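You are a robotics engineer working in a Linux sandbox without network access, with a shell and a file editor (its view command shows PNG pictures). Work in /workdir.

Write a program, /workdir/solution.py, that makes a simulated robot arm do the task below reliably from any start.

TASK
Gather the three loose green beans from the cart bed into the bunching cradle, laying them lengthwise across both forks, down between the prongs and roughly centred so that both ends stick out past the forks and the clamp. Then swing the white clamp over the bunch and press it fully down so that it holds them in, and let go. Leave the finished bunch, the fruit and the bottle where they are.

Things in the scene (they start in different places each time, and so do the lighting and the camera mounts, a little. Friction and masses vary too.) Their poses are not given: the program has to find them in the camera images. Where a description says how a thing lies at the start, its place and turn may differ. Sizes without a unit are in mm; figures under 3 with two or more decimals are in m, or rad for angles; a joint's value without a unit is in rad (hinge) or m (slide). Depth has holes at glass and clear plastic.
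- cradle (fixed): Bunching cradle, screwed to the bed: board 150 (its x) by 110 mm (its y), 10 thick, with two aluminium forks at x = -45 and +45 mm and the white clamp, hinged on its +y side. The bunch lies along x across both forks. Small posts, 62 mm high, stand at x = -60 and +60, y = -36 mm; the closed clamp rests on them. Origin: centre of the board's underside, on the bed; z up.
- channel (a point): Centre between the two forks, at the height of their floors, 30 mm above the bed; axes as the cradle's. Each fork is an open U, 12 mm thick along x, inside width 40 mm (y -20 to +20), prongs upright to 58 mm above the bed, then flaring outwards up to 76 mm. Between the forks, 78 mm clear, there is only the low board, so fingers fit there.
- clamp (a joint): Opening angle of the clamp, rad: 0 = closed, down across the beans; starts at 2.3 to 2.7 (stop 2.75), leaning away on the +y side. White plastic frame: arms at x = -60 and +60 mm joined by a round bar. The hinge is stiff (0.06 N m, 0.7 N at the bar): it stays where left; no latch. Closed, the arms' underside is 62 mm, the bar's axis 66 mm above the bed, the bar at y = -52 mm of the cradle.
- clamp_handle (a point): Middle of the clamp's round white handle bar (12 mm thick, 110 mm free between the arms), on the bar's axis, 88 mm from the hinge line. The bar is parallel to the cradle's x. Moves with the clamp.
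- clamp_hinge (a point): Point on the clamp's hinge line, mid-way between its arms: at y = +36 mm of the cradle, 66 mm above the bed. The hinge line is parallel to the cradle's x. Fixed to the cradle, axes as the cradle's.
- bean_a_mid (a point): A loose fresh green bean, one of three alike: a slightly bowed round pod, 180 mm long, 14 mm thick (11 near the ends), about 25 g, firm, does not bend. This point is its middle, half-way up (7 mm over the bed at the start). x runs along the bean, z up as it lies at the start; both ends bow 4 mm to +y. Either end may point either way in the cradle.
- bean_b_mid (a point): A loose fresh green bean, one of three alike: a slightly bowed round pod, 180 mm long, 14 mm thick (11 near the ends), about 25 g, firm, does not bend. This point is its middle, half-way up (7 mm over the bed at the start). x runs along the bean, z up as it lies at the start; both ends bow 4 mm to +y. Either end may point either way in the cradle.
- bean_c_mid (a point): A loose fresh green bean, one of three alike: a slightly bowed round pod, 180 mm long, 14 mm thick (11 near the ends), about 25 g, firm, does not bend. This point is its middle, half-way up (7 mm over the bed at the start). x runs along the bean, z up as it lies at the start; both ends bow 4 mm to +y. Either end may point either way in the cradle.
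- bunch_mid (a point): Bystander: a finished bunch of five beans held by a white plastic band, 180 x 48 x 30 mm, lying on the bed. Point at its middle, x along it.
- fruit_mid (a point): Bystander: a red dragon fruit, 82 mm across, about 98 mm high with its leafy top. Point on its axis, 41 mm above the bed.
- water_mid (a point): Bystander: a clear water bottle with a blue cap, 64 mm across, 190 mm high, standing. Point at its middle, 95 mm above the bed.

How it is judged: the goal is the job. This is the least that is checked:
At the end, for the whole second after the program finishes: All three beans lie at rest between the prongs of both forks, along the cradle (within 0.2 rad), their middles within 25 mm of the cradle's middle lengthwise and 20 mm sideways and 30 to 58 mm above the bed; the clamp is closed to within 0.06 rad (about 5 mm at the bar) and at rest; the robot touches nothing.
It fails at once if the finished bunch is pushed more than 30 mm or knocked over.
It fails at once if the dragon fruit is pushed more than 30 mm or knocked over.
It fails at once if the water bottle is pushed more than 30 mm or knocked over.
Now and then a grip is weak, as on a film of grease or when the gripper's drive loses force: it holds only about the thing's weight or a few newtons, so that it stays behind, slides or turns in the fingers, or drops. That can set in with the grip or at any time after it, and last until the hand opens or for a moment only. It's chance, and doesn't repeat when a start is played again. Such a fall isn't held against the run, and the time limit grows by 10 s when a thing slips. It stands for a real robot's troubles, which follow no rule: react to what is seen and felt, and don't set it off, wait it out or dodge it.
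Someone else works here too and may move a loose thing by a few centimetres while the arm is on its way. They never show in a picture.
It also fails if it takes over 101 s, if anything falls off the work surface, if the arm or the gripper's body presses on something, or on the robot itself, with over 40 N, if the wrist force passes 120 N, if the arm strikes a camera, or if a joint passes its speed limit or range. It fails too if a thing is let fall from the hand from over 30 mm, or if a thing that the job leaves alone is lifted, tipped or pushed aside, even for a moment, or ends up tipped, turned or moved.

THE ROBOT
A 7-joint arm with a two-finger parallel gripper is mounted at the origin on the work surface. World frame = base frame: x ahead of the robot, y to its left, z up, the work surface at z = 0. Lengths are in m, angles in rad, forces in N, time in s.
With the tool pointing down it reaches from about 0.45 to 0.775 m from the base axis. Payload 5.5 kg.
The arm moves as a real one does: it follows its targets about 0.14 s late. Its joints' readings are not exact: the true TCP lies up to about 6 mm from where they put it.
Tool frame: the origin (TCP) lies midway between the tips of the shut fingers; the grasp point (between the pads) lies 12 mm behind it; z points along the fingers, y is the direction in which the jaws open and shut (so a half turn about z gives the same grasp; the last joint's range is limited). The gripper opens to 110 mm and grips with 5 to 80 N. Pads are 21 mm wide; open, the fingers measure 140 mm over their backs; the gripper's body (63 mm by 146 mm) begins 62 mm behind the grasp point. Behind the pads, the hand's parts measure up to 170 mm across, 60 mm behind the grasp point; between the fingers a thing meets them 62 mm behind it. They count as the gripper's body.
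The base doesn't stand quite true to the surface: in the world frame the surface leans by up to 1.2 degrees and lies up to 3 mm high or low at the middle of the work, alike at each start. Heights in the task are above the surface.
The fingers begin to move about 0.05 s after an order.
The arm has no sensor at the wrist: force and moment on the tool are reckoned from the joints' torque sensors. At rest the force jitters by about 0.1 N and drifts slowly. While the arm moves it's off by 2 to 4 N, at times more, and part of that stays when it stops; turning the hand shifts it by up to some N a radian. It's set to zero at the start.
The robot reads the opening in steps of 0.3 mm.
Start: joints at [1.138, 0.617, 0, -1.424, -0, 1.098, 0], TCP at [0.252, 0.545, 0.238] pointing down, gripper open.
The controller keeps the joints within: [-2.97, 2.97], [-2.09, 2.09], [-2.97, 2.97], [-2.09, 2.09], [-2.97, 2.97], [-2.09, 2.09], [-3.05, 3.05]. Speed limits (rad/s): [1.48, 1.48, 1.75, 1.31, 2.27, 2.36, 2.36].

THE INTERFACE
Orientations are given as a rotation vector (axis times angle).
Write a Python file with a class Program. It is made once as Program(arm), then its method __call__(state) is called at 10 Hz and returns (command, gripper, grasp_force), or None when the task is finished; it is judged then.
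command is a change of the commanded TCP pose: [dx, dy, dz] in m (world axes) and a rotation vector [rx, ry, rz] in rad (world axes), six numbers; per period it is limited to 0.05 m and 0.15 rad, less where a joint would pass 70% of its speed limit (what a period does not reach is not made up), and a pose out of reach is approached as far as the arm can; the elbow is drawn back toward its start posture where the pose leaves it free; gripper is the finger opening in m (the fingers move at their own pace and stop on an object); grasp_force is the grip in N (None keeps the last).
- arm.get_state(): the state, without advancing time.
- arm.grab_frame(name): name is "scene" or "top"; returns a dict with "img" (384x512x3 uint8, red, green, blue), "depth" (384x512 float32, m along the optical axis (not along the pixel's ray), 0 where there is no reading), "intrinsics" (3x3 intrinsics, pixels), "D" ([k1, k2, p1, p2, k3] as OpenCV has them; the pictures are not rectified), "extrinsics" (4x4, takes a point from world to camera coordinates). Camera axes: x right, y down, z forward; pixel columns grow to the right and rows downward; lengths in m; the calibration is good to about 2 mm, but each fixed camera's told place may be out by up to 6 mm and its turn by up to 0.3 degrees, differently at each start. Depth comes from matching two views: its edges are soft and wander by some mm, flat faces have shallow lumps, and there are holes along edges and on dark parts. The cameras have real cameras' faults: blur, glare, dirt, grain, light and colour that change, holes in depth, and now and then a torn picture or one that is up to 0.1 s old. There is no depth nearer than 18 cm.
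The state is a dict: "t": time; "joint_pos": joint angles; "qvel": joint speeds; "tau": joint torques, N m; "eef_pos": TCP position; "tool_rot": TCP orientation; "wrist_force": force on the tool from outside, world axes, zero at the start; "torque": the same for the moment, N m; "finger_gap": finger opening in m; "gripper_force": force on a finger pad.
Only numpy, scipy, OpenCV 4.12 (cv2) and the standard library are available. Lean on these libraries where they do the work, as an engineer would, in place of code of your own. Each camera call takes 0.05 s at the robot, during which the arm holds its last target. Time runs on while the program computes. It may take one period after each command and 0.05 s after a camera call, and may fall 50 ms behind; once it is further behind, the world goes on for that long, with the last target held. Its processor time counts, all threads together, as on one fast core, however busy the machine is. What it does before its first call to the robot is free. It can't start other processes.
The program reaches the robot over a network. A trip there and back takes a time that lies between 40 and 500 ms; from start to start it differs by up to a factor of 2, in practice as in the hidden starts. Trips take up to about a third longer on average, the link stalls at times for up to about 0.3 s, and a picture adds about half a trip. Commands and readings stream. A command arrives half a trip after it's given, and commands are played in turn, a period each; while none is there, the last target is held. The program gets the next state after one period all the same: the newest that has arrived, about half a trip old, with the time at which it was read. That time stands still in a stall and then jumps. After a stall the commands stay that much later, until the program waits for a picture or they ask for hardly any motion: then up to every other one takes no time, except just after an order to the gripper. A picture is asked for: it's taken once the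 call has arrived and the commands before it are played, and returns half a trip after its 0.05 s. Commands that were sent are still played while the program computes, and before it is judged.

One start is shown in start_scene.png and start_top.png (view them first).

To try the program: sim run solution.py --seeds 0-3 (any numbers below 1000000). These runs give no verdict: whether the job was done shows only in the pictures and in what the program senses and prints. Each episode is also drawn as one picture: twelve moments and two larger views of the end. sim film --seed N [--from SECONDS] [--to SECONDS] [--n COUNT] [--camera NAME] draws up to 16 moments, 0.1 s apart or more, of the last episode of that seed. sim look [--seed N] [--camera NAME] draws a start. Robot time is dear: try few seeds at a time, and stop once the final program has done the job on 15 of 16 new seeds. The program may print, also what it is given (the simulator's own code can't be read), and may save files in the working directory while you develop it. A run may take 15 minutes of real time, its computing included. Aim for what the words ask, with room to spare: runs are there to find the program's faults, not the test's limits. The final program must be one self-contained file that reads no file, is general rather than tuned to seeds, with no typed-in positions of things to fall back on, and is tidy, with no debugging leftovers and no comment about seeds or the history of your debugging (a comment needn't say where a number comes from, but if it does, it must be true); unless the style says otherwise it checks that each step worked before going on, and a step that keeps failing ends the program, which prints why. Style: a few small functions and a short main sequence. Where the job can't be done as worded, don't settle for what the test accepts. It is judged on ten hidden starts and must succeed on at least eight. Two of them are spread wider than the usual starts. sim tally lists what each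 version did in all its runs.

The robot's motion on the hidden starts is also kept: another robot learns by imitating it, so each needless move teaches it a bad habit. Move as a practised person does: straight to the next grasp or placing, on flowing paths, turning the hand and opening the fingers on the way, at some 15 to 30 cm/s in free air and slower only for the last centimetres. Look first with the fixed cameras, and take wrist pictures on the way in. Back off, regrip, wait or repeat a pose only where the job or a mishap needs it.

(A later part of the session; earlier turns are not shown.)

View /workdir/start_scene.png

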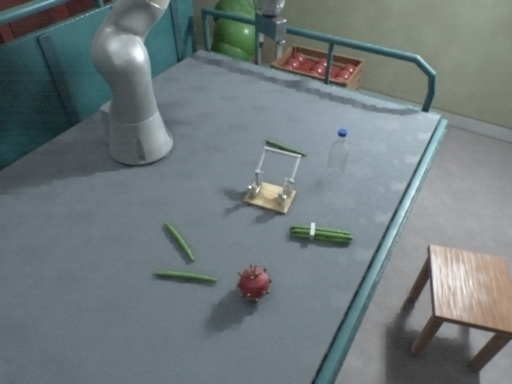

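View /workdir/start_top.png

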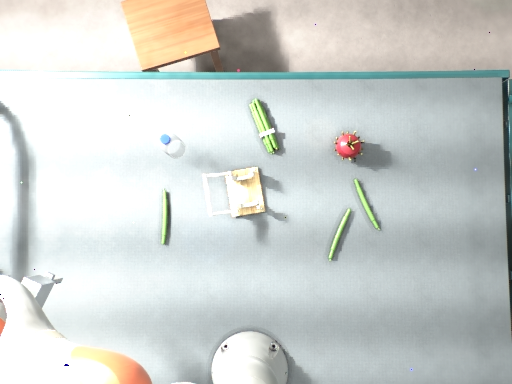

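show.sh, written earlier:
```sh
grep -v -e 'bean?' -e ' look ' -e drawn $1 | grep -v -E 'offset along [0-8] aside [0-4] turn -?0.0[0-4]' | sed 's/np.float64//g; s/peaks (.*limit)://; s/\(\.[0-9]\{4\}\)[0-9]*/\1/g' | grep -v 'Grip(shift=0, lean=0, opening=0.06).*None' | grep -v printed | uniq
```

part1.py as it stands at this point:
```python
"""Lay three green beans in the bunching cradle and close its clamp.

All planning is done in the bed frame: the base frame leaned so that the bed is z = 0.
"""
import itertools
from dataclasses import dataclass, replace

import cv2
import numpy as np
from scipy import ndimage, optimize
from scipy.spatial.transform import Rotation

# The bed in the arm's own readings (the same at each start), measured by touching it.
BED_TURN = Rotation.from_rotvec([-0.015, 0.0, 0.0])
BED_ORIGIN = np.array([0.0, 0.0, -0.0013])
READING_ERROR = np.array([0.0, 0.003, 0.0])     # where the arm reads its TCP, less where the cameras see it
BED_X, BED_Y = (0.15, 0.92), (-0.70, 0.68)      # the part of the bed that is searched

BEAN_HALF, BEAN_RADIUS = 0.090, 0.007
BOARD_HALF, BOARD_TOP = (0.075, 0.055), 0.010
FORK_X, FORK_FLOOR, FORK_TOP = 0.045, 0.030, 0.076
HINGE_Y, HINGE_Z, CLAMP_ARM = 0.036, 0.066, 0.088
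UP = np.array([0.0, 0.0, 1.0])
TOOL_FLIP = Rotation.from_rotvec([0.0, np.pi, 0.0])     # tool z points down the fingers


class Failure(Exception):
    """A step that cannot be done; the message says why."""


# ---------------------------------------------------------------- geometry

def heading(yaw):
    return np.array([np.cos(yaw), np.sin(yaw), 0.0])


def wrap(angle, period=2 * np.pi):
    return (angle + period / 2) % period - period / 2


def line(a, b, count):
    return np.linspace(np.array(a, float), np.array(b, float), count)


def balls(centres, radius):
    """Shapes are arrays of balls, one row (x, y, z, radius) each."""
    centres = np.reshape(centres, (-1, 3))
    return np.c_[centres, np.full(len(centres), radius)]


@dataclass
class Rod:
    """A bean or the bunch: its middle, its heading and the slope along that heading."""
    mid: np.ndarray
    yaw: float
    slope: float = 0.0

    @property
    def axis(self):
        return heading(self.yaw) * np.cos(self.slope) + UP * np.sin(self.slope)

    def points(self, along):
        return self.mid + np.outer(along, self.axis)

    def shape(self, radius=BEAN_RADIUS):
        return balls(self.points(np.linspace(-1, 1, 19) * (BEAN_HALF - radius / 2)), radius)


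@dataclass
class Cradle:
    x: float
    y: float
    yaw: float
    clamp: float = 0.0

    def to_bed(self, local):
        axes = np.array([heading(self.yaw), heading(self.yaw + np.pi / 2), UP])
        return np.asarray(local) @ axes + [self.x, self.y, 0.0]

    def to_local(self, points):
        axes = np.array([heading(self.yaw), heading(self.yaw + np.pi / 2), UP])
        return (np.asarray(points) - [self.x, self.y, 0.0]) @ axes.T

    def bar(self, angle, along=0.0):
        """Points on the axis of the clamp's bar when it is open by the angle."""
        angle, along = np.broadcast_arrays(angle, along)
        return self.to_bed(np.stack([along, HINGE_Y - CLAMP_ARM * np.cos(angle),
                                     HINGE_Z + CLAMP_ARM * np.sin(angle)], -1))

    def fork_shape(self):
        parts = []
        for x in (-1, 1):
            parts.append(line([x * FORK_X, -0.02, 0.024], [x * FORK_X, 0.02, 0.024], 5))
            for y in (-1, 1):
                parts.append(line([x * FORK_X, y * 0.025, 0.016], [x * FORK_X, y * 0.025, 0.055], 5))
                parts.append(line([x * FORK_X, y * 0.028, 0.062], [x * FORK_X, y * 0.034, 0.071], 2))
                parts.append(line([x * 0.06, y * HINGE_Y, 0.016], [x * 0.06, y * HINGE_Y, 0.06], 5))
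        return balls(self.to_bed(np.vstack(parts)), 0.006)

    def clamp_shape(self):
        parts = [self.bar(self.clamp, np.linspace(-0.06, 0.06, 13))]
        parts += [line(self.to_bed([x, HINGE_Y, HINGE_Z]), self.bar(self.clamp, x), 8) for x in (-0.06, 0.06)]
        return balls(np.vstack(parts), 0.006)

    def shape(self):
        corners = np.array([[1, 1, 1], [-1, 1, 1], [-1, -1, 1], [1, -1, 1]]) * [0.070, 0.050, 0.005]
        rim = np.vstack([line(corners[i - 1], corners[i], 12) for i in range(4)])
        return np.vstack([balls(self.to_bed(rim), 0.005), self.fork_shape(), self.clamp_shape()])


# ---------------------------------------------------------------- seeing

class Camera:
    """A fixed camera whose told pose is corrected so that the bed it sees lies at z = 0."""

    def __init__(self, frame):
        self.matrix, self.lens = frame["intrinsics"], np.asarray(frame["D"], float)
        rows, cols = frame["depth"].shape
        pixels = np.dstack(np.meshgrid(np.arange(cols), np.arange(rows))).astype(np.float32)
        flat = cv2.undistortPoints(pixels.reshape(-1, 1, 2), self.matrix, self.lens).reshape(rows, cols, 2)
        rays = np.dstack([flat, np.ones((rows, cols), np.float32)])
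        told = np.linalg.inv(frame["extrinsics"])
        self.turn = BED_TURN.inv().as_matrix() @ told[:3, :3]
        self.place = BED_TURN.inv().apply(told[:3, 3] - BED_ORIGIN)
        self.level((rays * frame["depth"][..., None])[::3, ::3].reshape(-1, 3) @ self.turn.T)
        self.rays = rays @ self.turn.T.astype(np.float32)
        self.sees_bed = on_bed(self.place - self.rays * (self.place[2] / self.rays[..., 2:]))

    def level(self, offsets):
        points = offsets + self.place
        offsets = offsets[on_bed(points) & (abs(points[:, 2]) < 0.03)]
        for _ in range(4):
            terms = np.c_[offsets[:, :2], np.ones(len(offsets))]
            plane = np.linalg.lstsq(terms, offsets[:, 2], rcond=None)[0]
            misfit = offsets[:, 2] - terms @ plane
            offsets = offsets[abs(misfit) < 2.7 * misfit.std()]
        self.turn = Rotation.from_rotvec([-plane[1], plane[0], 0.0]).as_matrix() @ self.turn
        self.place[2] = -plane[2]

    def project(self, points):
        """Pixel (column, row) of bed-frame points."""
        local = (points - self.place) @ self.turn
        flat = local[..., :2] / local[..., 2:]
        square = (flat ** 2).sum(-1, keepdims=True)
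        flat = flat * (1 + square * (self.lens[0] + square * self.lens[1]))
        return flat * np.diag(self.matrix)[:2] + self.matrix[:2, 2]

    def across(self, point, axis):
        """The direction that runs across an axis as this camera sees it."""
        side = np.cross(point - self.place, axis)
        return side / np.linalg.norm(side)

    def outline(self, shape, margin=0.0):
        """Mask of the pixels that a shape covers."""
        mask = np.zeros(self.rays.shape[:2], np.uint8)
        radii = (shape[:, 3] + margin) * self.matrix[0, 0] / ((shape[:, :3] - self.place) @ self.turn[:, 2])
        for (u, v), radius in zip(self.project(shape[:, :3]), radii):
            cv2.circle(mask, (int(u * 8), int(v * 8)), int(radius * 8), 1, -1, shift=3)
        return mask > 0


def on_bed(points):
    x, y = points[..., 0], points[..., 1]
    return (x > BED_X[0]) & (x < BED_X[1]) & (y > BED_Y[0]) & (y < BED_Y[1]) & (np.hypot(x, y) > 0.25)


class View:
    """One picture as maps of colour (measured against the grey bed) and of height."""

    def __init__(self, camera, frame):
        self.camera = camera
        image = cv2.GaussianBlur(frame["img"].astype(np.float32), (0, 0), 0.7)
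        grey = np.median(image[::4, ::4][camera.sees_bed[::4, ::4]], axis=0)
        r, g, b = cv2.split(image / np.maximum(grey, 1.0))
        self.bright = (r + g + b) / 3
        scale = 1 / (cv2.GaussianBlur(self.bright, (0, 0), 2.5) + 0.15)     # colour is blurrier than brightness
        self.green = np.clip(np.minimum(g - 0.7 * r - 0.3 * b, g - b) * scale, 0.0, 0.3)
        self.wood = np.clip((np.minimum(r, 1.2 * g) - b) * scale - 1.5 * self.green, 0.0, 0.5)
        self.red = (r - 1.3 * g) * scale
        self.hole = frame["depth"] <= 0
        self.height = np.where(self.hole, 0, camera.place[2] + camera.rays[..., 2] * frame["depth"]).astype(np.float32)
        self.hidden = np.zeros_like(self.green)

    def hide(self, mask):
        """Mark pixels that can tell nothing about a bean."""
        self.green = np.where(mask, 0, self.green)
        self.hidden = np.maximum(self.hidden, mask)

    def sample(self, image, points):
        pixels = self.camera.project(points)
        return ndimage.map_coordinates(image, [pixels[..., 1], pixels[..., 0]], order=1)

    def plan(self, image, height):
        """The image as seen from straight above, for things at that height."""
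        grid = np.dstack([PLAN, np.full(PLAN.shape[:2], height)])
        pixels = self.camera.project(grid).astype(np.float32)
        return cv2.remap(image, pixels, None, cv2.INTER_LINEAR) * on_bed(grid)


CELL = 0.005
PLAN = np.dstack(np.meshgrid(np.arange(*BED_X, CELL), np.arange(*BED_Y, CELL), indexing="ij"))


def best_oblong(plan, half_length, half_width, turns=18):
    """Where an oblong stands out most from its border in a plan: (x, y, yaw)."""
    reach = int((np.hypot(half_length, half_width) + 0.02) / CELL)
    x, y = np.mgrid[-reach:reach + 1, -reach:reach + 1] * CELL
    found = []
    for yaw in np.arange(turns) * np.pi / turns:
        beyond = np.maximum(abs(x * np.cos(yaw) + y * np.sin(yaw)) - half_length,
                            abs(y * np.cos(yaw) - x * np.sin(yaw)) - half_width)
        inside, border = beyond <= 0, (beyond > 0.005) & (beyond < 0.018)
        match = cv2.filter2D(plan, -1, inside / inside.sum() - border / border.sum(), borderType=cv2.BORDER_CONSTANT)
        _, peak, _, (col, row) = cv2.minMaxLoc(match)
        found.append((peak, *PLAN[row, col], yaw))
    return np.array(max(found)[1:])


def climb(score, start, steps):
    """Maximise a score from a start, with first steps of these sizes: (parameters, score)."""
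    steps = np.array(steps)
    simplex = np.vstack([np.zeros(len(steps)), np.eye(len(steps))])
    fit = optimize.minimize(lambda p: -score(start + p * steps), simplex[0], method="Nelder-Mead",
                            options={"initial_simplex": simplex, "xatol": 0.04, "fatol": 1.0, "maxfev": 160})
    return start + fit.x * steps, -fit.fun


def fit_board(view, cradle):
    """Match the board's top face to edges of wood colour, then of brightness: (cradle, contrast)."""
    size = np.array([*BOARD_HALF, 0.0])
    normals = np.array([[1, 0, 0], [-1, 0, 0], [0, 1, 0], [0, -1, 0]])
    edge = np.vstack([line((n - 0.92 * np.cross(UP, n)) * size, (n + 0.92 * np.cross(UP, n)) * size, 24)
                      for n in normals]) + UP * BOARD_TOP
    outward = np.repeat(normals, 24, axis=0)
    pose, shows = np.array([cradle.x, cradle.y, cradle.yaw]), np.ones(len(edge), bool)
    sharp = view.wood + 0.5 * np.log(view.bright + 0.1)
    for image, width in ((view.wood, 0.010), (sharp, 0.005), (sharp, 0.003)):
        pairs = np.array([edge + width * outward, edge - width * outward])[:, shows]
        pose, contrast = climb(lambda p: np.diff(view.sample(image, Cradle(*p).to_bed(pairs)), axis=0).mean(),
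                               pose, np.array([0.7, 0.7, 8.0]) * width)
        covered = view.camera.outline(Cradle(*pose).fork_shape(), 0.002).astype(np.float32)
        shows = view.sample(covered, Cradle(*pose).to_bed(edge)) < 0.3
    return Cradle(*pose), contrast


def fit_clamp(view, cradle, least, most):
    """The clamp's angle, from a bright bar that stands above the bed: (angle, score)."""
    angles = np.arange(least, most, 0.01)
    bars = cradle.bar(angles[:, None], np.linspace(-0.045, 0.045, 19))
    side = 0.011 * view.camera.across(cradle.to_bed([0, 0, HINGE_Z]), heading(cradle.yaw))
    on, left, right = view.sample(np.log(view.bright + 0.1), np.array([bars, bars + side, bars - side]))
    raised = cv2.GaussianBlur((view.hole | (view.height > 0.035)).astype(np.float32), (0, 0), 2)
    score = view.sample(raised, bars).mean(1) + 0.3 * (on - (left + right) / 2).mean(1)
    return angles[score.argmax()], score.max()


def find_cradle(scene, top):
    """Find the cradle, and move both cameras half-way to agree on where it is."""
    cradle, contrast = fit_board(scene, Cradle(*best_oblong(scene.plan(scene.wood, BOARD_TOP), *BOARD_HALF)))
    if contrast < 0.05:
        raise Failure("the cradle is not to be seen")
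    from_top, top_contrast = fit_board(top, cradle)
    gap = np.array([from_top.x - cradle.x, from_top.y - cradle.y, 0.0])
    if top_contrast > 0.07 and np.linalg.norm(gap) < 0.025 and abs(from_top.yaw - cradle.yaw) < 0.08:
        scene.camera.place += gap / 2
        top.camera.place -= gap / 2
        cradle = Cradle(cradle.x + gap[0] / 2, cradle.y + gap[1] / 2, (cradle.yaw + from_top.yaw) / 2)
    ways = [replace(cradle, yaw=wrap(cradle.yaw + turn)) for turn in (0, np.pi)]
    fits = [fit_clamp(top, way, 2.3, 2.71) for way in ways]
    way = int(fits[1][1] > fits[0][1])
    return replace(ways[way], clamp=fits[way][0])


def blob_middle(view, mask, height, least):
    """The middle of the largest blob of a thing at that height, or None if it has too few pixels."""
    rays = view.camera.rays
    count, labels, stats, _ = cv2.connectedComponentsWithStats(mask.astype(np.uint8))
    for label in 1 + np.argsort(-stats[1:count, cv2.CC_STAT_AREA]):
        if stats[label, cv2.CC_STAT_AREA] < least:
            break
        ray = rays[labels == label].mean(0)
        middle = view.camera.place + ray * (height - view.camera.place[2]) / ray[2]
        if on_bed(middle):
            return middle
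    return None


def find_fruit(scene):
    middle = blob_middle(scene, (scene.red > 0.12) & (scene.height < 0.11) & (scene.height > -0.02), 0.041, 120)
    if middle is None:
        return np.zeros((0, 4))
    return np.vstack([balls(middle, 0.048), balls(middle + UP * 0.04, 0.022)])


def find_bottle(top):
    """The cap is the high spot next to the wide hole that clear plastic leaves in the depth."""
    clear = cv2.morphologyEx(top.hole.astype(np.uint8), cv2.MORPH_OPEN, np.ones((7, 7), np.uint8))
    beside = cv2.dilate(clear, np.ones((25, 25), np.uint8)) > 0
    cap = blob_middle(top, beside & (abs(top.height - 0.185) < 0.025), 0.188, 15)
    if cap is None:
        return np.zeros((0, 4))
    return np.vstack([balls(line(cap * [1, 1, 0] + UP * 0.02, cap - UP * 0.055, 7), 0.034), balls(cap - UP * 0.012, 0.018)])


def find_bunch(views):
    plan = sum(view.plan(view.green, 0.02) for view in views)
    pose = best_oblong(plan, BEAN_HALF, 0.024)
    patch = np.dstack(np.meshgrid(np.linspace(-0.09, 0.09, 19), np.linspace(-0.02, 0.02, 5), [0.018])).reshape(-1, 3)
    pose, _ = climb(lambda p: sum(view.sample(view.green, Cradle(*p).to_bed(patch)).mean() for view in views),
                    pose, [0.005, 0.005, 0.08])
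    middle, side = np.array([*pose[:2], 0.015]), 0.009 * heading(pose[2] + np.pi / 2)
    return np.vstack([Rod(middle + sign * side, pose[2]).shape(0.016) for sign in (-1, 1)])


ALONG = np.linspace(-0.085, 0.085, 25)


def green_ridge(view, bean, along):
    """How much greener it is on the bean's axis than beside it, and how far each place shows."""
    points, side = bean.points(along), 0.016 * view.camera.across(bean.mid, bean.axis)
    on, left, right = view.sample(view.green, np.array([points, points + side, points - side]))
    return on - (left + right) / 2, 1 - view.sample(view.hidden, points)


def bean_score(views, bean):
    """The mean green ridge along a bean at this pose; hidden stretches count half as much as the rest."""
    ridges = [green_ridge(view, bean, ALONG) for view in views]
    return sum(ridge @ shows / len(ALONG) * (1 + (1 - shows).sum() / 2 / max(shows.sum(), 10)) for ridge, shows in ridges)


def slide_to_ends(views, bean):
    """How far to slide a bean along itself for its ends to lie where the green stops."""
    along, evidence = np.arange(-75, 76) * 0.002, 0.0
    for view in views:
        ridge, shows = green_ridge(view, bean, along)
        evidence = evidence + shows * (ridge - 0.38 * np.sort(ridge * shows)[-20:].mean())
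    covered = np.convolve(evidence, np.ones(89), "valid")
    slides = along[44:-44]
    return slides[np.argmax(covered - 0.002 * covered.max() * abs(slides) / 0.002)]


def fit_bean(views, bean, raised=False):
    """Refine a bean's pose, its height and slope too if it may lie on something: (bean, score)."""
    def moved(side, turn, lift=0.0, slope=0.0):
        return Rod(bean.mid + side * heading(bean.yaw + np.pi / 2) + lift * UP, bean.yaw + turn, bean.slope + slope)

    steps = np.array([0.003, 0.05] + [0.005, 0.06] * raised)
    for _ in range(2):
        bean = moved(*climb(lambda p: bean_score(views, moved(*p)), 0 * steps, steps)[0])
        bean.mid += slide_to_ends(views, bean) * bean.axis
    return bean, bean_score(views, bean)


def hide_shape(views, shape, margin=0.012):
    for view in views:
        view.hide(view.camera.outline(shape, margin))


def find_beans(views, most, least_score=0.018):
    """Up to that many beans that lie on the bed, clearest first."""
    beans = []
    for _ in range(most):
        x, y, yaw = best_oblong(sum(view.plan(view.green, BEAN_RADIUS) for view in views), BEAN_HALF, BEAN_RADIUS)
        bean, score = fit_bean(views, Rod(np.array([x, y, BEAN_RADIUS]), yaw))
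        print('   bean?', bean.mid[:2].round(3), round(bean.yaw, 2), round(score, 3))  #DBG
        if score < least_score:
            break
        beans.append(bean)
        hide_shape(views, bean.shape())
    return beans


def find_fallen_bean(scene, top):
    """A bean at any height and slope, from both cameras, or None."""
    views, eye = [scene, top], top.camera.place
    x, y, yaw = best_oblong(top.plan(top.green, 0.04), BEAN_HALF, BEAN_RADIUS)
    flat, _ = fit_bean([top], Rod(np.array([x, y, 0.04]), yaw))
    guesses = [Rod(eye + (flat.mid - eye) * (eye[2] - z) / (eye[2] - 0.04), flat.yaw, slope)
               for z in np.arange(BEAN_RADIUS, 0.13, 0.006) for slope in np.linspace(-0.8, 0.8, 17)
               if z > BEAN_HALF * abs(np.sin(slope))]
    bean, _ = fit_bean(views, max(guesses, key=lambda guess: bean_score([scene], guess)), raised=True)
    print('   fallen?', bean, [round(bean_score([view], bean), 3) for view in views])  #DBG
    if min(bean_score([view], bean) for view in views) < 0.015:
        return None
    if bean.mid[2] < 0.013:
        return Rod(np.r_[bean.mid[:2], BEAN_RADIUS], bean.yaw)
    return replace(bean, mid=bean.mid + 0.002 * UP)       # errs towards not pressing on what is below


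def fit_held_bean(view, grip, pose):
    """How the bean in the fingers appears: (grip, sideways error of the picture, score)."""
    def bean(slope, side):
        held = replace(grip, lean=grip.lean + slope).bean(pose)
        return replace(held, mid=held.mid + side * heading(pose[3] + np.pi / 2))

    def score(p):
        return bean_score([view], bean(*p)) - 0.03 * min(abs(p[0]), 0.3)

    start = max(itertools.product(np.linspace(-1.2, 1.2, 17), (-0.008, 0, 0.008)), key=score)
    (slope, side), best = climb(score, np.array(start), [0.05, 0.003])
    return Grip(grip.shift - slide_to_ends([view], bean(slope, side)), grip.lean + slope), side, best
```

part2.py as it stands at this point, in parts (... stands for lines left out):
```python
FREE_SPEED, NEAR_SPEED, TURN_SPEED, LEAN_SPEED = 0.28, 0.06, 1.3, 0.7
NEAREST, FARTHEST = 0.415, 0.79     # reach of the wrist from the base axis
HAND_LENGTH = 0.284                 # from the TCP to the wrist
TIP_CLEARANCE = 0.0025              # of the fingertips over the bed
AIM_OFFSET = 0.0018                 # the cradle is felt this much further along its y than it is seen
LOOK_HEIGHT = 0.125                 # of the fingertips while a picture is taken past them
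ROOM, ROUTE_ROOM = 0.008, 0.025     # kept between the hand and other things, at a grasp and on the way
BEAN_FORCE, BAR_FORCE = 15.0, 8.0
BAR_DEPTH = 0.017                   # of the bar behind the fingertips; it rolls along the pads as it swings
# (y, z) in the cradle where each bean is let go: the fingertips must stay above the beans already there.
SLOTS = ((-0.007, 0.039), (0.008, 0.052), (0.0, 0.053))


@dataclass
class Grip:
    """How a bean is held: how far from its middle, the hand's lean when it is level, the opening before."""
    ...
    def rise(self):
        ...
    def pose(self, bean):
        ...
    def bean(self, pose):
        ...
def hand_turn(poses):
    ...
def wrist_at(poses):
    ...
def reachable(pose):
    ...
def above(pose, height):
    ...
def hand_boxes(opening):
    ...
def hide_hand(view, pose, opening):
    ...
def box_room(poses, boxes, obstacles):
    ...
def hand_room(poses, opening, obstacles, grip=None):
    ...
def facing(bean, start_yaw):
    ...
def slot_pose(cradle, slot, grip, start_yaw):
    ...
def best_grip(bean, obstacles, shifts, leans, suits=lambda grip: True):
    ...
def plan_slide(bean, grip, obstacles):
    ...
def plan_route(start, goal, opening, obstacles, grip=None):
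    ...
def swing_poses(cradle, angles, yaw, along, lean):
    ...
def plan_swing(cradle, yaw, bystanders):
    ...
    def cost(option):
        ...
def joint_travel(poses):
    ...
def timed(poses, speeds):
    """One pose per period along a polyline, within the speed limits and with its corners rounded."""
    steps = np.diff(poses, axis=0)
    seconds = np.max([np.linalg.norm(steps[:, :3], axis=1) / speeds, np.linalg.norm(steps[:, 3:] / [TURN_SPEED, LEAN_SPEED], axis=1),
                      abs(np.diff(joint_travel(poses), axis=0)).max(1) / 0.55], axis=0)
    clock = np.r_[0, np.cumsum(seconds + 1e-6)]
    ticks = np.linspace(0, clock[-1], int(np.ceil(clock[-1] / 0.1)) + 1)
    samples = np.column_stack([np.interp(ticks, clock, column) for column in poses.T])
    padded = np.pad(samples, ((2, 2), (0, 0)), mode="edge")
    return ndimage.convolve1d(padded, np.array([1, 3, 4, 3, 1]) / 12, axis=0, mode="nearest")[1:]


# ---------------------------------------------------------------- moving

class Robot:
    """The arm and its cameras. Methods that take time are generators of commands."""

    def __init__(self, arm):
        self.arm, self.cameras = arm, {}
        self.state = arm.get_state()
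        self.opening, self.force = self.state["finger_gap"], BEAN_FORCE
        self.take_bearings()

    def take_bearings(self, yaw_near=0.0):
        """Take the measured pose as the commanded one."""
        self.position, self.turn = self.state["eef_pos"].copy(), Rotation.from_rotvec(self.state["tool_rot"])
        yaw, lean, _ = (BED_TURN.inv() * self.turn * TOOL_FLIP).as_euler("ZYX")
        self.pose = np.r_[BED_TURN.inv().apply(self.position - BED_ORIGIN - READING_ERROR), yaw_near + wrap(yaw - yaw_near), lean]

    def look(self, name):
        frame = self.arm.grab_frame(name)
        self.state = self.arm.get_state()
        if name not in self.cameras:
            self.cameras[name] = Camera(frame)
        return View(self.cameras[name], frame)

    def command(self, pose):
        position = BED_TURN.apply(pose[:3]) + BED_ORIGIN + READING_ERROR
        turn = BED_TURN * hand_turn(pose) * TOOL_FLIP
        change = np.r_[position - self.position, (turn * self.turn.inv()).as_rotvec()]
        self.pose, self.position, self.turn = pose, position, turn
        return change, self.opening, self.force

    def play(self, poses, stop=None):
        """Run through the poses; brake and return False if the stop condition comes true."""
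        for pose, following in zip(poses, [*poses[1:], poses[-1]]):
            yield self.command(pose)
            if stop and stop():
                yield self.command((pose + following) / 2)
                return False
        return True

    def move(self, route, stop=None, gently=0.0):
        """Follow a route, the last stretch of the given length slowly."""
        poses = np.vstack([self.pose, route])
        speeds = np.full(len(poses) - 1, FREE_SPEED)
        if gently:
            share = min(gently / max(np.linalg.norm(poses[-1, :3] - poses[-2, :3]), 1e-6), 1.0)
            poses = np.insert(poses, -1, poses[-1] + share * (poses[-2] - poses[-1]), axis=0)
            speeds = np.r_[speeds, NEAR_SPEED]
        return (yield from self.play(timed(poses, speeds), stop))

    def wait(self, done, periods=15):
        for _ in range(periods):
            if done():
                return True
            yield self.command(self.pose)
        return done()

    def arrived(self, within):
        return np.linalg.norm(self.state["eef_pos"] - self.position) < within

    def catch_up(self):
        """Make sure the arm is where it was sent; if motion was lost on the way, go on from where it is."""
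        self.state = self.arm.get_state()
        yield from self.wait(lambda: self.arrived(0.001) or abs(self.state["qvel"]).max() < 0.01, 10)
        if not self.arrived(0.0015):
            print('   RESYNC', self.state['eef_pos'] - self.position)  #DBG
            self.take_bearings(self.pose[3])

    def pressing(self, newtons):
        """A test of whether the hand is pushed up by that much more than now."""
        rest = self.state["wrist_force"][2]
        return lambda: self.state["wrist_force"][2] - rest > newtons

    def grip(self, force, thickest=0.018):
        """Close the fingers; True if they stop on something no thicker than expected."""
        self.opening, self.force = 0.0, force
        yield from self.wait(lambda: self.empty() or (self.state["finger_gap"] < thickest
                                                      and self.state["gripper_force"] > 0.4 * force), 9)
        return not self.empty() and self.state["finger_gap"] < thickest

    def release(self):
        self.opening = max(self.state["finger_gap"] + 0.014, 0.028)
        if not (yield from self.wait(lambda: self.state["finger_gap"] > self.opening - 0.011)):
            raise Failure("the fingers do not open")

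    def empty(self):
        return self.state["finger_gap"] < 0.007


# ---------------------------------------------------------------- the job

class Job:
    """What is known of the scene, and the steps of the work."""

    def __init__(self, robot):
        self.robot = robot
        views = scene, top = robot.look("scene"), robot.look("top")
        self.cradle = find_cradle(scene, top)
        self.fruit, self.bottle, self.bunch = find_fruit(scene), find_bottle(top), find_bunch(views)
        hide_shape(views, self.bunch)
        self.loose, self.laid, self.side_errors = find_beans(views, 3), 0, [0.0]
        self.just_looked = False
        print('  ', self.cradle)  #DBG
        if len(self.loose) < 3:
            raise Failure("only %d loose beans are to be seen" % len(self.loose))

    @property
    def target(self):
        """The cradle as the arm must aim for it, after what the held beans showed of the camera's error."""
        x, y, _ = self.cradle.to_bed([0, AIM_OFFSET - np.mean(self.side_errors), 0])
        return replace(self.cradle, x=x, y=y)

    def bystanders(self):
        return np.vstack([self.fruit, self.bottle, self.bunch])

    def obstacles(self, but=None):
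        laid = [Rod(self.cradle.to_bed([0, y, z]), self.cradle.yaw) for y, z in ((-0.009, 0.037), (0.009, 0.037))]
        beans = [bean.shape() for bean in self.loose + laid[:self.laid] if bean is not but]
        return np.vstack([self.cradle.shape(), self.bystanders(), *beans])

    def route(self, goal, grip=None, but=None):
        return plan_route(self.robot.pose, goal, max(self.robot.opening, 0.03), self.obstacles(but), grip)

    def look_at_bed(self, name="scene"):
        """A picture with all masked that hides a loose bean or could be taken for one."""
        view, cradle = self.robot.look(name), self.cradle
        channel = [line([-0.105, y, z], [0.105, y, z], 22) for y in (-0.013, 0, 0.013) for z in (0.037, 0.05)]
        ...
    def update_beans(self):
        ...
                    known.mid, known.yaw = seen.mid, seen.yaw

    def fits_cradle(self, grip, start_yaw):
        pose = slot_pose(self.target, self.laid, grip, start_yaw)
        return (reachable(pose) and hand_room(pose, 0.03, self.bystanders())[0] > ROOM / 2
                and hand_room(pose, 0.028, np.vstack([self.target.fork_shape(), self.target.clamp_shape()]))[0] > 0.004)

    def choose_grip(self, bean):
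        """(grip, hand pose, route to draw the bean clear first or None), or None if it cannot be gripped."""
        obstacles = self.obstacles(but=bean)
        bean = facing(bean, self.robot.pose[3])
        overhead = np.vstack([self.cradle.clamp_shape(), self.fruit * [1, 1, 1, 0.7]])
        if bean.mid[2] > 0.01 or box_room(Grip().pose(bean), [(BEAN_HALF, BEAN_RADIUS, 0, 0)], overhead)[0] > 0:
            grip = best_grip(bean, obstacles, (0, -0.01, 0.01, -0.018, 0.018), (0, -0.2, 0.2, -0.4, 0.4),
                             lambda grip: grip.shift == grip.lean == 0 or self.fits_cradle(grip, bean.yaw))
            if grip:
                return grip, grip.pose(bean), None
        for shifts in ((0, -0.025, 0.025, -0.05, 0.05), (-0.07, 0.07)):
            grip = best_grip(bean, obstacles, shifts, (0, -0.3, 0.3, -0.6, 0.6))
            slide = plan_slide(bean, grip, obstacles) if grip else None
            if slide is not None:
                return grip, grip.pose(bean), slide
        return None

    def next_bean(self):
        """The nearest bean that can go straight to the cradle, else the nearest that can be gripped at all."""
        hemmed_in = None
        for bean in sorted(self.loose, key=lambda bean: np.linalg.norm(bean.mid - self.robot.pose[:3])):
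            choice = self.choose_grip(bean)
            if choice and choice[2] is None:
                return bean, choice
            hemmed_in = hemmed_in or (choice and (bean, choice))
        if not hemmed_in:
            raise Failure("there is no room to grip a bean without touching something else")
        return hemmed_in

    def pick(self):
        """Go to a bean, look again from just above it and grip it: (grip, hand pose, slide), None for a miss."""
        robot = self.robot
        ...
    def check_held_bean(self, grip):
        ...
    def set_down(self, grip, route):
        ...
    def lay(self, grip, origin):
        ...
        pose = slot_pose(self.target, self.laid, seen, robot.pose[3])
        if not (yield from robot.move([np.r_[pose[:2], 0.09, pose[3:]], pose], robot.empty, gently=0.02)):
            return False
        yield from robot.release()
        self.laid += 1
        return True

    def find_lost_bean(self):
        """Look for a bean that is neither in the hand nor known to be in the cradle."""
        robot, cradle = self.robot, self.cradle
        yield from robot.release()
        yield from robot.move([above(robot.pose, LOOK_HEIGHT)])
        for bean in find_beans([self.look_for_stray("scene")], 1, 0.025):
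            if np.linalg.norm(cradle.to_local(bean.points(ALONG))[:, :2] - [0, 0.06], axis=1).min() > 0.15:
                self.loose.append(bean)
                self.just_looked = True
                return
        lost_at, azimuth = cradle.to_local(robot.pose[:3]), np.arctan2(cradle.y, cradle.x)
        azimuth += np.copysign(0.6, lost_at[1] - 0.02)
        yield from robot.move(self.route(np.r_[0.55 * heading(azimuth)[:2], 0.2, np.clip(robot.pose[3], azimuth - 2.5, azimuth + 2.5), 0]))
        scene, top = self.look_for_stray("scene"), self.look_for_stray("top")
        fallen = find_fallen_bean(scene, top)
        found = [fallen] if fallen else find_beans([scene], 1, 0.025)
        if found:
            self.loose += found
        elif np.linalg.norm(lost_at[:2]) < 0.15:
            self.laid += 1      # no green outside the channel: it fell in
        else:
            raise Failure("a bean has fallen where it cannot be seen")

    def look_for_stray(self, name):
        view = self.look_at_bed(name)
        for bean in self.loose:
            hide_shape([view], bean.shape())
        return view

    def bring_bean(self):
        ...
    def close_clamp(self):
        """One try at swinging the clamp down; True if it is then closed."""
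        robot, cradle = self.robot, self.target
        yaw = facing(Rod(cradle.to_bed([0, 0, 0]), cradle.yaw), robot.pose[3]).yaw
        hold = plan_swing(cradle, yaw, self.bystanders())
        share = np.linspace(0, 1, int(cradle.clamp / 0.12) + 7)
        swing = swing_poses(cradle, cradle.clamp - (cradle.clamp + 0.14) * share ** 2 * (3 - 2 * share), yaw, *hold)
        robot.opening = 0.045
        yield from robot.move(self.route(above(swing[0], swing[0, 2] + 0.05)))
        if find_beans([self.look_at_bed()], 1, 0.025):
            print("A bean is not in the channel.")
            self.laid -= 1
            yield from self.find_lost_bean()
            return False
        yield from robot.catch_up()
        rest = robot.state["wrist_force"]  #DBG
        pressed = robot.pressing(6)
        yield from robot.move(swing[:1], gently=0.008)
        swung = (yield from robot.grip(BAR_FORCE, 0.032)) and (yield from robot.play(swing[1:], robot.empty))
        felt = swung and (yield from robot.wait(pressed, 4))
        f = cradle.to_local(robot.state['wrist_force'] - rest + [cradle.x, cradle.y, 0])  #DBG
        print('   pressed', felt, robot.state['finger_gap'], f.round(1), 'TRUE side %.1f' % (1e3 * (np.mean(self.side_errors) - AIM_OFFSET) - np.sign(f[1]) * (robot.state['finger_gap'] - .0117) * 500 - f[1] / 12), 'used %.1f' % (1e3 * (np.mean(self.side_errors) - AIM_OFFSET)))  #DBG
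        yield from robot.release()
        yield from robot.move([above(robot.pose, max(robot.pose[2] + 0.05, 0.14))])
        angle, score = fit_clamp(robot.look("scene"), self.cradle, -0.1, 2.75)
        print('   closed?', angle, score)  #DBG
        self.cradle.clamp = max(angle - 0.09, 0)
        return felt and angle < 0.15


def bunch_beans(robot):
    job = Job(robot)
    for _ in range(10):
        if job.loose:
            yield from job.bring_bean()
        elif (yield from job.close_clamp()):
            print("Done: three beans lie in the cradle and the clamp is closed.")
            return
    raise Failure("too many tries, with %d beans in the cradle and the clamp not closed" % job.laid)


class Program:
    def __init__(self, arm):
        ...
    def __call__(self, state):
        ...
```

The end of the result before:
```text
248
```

```bash
cd /workdir; python3 - <<'E'
def R(a,b):
    global s
    assert a in s,a
    s=s.replace(a,b)
def cut(a,b,new):
    global s
    i=s.index(a); j=s.index(b,i); s=s[:i]+new+s[j:]
s=open('part1.py').read()
cut("def fit_bean(","def hide_shape",'''def fit_bean(views, bean):
    """Refine a bean's place and heading, keeping its height and slope: (bean, score)."""
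    def moved(side, turn):
        return Rod(bean.mid + side * heading(bean.yaw + np.pi / 2), bean.yaw + turn, bean.slope)

    for _ in range(2):
        bean = moved(*climb(lambda p: bean_score(views, moved(*p)), np.zeros(2), [0.003, 0.05])[0])
        bean.mid += slide_to_ends(views, bean) * bean.axis
    return bean, bean_score(views, bean)


''')
R('''def find_beans(views, most, least_score=0.018):
    """Up to that many beans that lie on the bed, clearest first."""''','''def find_beans(views, most, least_score=0.018, least_shown=0.4):
    """Up to that many beans that lie on the bed, with at least that share of their length in sight."""''')
R('''        beans.append(bean)
''','''        if max(green_ridge(view, bean, ALONG)[1].mean() for view in views) >= least_shown:
            beans.append(bean)
''')
cut("def find_fallen_bean","def fit_held_bean",'''def find_fallen_bean(scene, top):
    """A bean at any height and slope, or None. Where the cameras leave these open, low and level wins."""
    eye = top.camera.place
    x, y, yaw = best_oblong(top.plan(top.green, 0.04), BEAN_HALF, BEAN_RADIUS)
    flat, top_score = fit_bean([top], Rod(np.array([x, y, 0.04]), yaw))
    guesses = [Rod(eye + (flat.mid - eye) * (eye[2] - z) / (eye[2] - 0.04), flat.yaw, slope)
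               for z in np.arange(BEAN_RADIUS, 0.13, 0.003) for slope in np.linspace(-0.8, 0.8, 25)
               if z - BEAN_HALF * abs(np.sin(slope)) > 0.004]
    bean = max(guesses, key=lambda guess: bean_score([scene], guess) * (1 - 2 * guess.mid[2] - 0.3 * abs(guess.slope)))
    print('   fallen?', bean, top_score, bean_score([scene], bean))  #DBG
    if top_score < 0.04 or bean_score([scene], bean) < 0.015:
        return None
    if bean.mid[2] < 0.012:
        return Rod(np.r_[bean.mid[:2], BEAN_RADIUS], bean.yaw)
    return replace(bean, mid=bean.mid + 0.001 * UP)       # errs towards not pressing on what is below


''')
R('''    if middle is None:
        return np.zeros((0, 4))
''','''    if middle is None:
        raise Failure("the fruit is not to be seen")
''')
R('''    if cap is None:
        return np.zeros((0, 4))
''','''    if cap is None:
        raise Failure("the bottle is not to be seen")
''')
open('part1.py','w').write(s)

s=open('part2.py').read()
cut("    def __init__(self, robot):\n        self.robot = robot\n        views","    @property\n    def target",'''    def __init__(self, robot):
        self.robot, self.laid, self.side_errors, self.just_looked = robot, 0, [0.0], False
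        views = scene, top = robot.look("scene"), robot.look("top")
        self.cradle = find_cradle(scene, top)
        self.fruit, self.bottle, self.bunch = find_fruit(scene), find_bottle(top), find_bunch(views)
        hide_shape(views, self.bunch)
        self.loose = find_beans(views, 3)
        print('  ', self.cradle)  #DBG
        if len(self.loose) < 3:
            raise Failure("only %d loose beans are to be seen" % len(self.loose))

''')
R('''    def obstacles(self, but=None):
        laid''','''    def obstacles(self, but=None, slack=0.0):
        """All that the hand must miss; slack shrinks the things that it may safely brush."""
        laid''')
R("        return np.vstack([self.cradle.shape(), self.bystanders(), *beans])\n","        return np.vstack([np.vstack([self.cradle.shape(), *beans]) - [0, 0, 0, slack], self.bystanders()])\n")
R('''    def route(self, goal, grip=None, but=None):
        return plan_route(self.robot.pose, goal, max(self.robot.opening, 0.03), self.obstacles(but), grip)''','''    def route(self, goal, grip=None):
        return plan_route(self.robot.pose, goal, max(self.robot.opening, 0.03), self.obstacles(), grip)''')
R("def choose_grip(self, bean):","def choose_grip(self, bean, slack):")
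R("self.obstacles(but=bean)","self.obstacles(bean, slack)")
cut("    def next_bean","    def pick",'''    def next_bean(self):
        """(bean, its grip): the nearest bean that can go straight to the cradle, else one that can be gripped."""
        beans = sorted(self.loose, key=lambda bean: np.linalg.norm(bean.mid - self.robot.pose[:3]))
        for slack in (0.0, 0.006):
            options = [(bean, choice) for bean in beans if (choice := self.choose_grip(bean, slack))]
            if options:
                return min(options, key=lambda option: option[1][2] is not None)
        raise Failure("there is no room to grip a bean without touching something else")

''')
cut("    def find_lost_bean","    def look_for_stray",'''    def step_aside(self):
        """Move the arm to where it does not hide the cradle from the top camera."""
        pose, cradle = self.robot.pose, self.cradle
        azimuth = np.arctan2(cradle.y, cradle.x) + np.copysign(0.6, cradle.to_local(pose[:3])[1] - 0.02)
        yaw = np.clip(pose[3], azimuth - 2.5, azimuth + 2.5)
        yield from self.robot.move(self.route(np.r_[0.55 * heading(azimuth)[:2], 0.2, yaw, 0]))

    def find_lost_bean(self):
        """Look for a bean that is neither in the hand nor known to be in the cradle."""
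        robot, cradle = self.robot, self.cradle
        robot.opening = max(robot.state["finger_gap"] + 0.014, 0.028)
        yield from robot.wait(lambda: robot.state["gripper_force"] < 1, 6)
        yield from robot.move([above(robot.pose, LOOK_HEIGHT)])
        for bean in find_beans([self.look_for_stray("scene")], 1, 0.025):
            if np.linalg.norm(cradle.to_local(bean.points(ALONG))[:, :2] - [0, 0.06], axis=1).min() > 0.15:
                self.loose.append(bean)
                self.just_looked = True
                return
        over_cradle = np.linalg.norm(cradle.to_local(robot.pose[:3])[:2]) < 0.15
        yield from self.step_aside()
        scene, top = self.look_for_stray("scene"), self.look_for_stray("top")
        fallen = find_fallen_bean(scene, top)
        found = [fallen] if fallen else find_beans([scene], 1, 0.025)
        if found:
            self.loose += found
        elif over_cradle:
            self.laid += 1      # no green outside the channel: it fell in
        else:
            raise Failure("a bean has fallen where it cannot be seen")

''')
R("        robot.opening = 0.045\n","        robot.opening = 0.045 if cradle.clamp > 1.0 else 0.028      # narrow beside the beans\n")
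R("find_beans([self.look_at_bed()], 1, 0.025):","find_beans([self.look_at_bed()], 1, 0.025, least_shown=0.2):")
cut('''        angle, score = fit_clamp(robot.look("scene")''',"\n\ndef bunch_beans",'''        yield from self.measure_clamp()
        return felt and self.cradle.clamp < 0.06

    def measure_clamp(self):
        """See where the clamp stands; the scene camera cannot tell when it is wide open."""
        angle = fit_clamp(self.robot.look("scene"), self.cradle, -0.1, 2.75)[0] - GLINT_ANGLE
        print('   closed?', angle)  #DBG
        if angle > 1.6:
            yield from self.step_aside()
            angle = fit_clamp(self.robot.look("top"), self.cradle, 1.4, 2.75)[0]
        self.cradle.clamp = max(angle, 0.0)
''')
R("# (y, z) in the cradle where","GLINT_ANGLE = 0.09                  # lit from above, the bar looks this much more open than it is\n# (y, z) in the cradle where")
R('''def bunch_beans(robot):
    job = Job(robot)
''','''def survey(robot):
    """Find everything; the pictures vary, so a failed look is worth repeating."""
    for _ in range(3):
        with contextlib.suppress(Failure):
            return Job(robot)
    return Job(robot)


def bunch_beans(robot):
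    job = survey(robot)
''')
open('part2.py','w').write(s)
E
sed -i 's/^import itertools/import contextlib\nimport itertools/' part1.py
mk(){ cat part1.py part2.py > $1; echo "PLAN_OF = $2; CLAMP_FAIL = $3" >> $1; cat inject.py logtail.py >> $1; }
mk i1.py "{2:[(0,0,.088,0.9)]}" "[.2]"
mk i2.py "{2:[(0,-.052,.03,0)]}" "[.75]"
mk i3.py "{1:[(0,0.0,.088,0.45)]}" "[]"
(sim run i1.py --seeds 13; sim run i2.py --seeds 14; sim run i3.py --seeds 16) > out.txt; sh show.sh out.txt; grep drawn out.txt
```

```text
seed 13: ran (77.8 s, 2.31 s of it while the program computed)
   {'wrist_N': 24.71, 'joint_speed': 0.56}; upsets: ['bean_a was moved 32 mm at 6.0 s']
    /workdir/log/run_2543621150.pkl
       Cradle(x=(0.6426), y=(0.0400), yaw=(-0.1680), clamp=(2.3199))
       held shift 4.0 slope 0.037 side 6.0 score 0.051 0.0135
       offset along 26 aside 17 turn 0.00
       held shift 2.0 slope 0.001 side -1.8 score 0.056 0.0135
    INJECT (0, 0, 0.088, 0.9)
    A bean was missed or slipped; looking for it.
       fallen? Rod(mid=array([0.6267, 0.1260, 0.016     ]), yaw=(2.2817), slope=(-0.1333)) 0.2112 0.0956
       Grip(shift=0.05, lean=0.3, opening=0.06) [0.594 0.164 0.009 2.282 0.433] [0.572 0.282 0.006 2.282 0.3  ]
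       offset along 49 aside 1 turn 0.03
       Grip(shift=0.05, lean=0.3, opening=0.06) [0.594 0.164 0.009 2.282 0.433] [0.572 0.282 0.006 2.282 0.3  ]
    A bean was missed or slipped; looking for it.
       fallen? Rod(mid=array([0.6257, 0.1213 , 0.019     ]), yaw=(2.3249), slope=(-0.1333)) 0.1842 0.0993
       Grip(shift=0.05, lean=0.3, opening=0.06) [0.592 0.157 0.012 2.325 0.433] [0.564 0.275 0.006 2.325 0.3  ]
       offset along 23 aside 4 turn 0.01
       Grip(shift=0.05, lean=0.3, opening=0.06) [0.592 0.157 0.012 2.325 0.433] [0.564 0.275 0.006 2.325 0.3  ]
    A bean was missed or slipped; looking for it.
       fallen? Rod(mid=array([0.6250, 0.1155, 0.025     ]), yaw=(2.3270), slope=(-0.2000)) 0.2294 0.1025
       Grip(shift=0.05, lean=0.3, opening=0.06) [0.591 0.151 0.015 2.327 0.5  ] [0.559 0.288 0.006 2.327 0.3  ]
       offset along 4 aside 7 turn 0.08
       Grip(shift=0.05, lean=0.3, opening=0.06) [0.591 0.151 0.015 2.327 0.5  ] [0.559 0.288 0.006 2.327 0.3  ]
    A bean was missed or slipped; looking for it.
       fallen? Rod(mid=array([0.6223, 0.1179, 0.022     ]), yaw=(2.3575), slope=(-0.2000)) 0.2315 0.1032
       Grip(shift=0.05, lean=0.3, opening=0.06) [0.588 0.153 0.012 2.358 0.5  ] [0.556 0.269 0.006 2.358 0.3  ]
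       offset along 4 aside 7 turn 0.09
       Grip(shift=0.05, lean=0.3, opening=0.06) [0.588 0.153 0.012 2.358 0.5  ] [0.556 0.269 0.006 2.358 0.3  ]
    A bean was missed or slipped; looking for it.
       fallen? Rod(mid=array([0.6228, 0.1250, 0.01      ]), yaw=(2.4004), slope=(-0.0666)) 0.2465 0.0961
       Grip(shift=0.05, lean=0.3, opening=0.06) [0.586 0.159 0.006 2.4   0.3  ] [0.55  0.273 0.006 2.4   0.3  ]
       offset along 12 aside 3 turn 0.07
       Grip(shift=0.05, lean=0.6, opening=0.032) [0.595 0.15  0.008 2.47  0.6  ] [0.544 0.281 0.008 2.47  0.6  ]
       offset along 48 aside 0 turn 0.03
       Grip(shift=0, lean=0.2, opening=0.06) [0.621 0.219 0.005 2.502 0.2  ] None
       held shift -40.0 slope -0.070 side 10.3 score 0.062 0.0132
       Grip(shift=0, lean=0.2, opening=0.06) [0.621 0.219 0.005 2.502 0.2  ] None
       offset along 3 aside 0 turn 0.08
       Grip(shift=0, lean=0.2, opening=0.06) [0.621 0.219 0.005 2.502 0.2  ] None
       held shift -36.0 slope 0.000 side 7.1 score 0.062 0.0132
    Stopped: too many tries, with 2 beans in the cradle and the clamp not closed
1 run
seed 14: ran (40.95 s, 1.13 s of it while the program computed)
   {'wrist_N': 24.23, 'joint_speed': 0.49}
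    /workdir/log/run_2603597907.pkl
       Cradle(x=(0.5055), y=(-0.1010), yaw=(0.2520), clamp=(2.5599))
       held shift 0.0 slope 0.002 side 10.4 score 0.066 0.0135
       held shift 6.0 slope 0.001 side 3.3 score 0.056 0.0135
    INJECT (0, -0.052, 0.03, 0)
    A bean was missed or slipped; looking for it.
       fallen? Rod(mid=array([ 0.5092, -0.1538,  0.016     ]), yaw=(0.2575), slope=(0.0)) 0.2633 0.1191
       Grip(shift=0, lean=0, opening=0.032) [ 0.509 -0.154  0.013  0.258  0.   ] None
       offset along 7 aside 8 turn -0.02
       Grip(shift=0, lean=0, opening=0.032) [ 0.509 -0.154  0.013  0.258  0.   ] None
       held shift 0.0 slope -0.002 side 1.5 score 0.060 0.0135
       swing (0, 0) -0.02
    INJECT clamp
       pressed False 0.0117 [4.  0.2 0.6] TRUE side 2.0 used 2.0
       closed? 0.2999
       swing (0, 0) -0.02
       pressed True 0.0117 [ -1.7 -12.3  17. ] TRUE side 3.0 used 2.0
       closed? -0.0100
    Done: three beans lie in the cradle and the clamp is closed.
1 run
seed 16: stopped at 34.35 s: the force at the wrist passed 120 N (34.35 s, 1.01 s of it while the program computed)
   {'wrist_N': 122.2, 'joint_speed': 0.45}; upsets: ['bean_a was moved 20 mm at 1.8 s']
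    /workdir/log/run_2634446188.pkl
       Cradle(x=(0.6741), y=(0.0379), yaw=(-0.1087), clamp=(2.5899))
       offset along 20 aside 12 turn 0.03
       held shift 4.0 slope 0.000 side 4.2 score 0.018 0.0135
    INJECT (0, 0.0, 0.088, 0.45)
    A bean was missed or slipped; looking for it.
       held shift -6.0 slope -0.001 side -3.9 score 0.026 0.0135
       held shift 0.0 slope -0.000 side -3.7 score 0.023 0.0135
       swing (-0.03, -0.2) 0.0007
       pressed True 0.0117 [26.1  7.4 70.4] TRUE side -3.3 used -2.7
1 run
seed 13 drawn, picture: /workdir/pics/film_43_13.png
seed 14 drawn, picture: /workdir/pics/film_44_14.png
seed 16 drawn, picture: /workdir/pics/film_45_16.png
```

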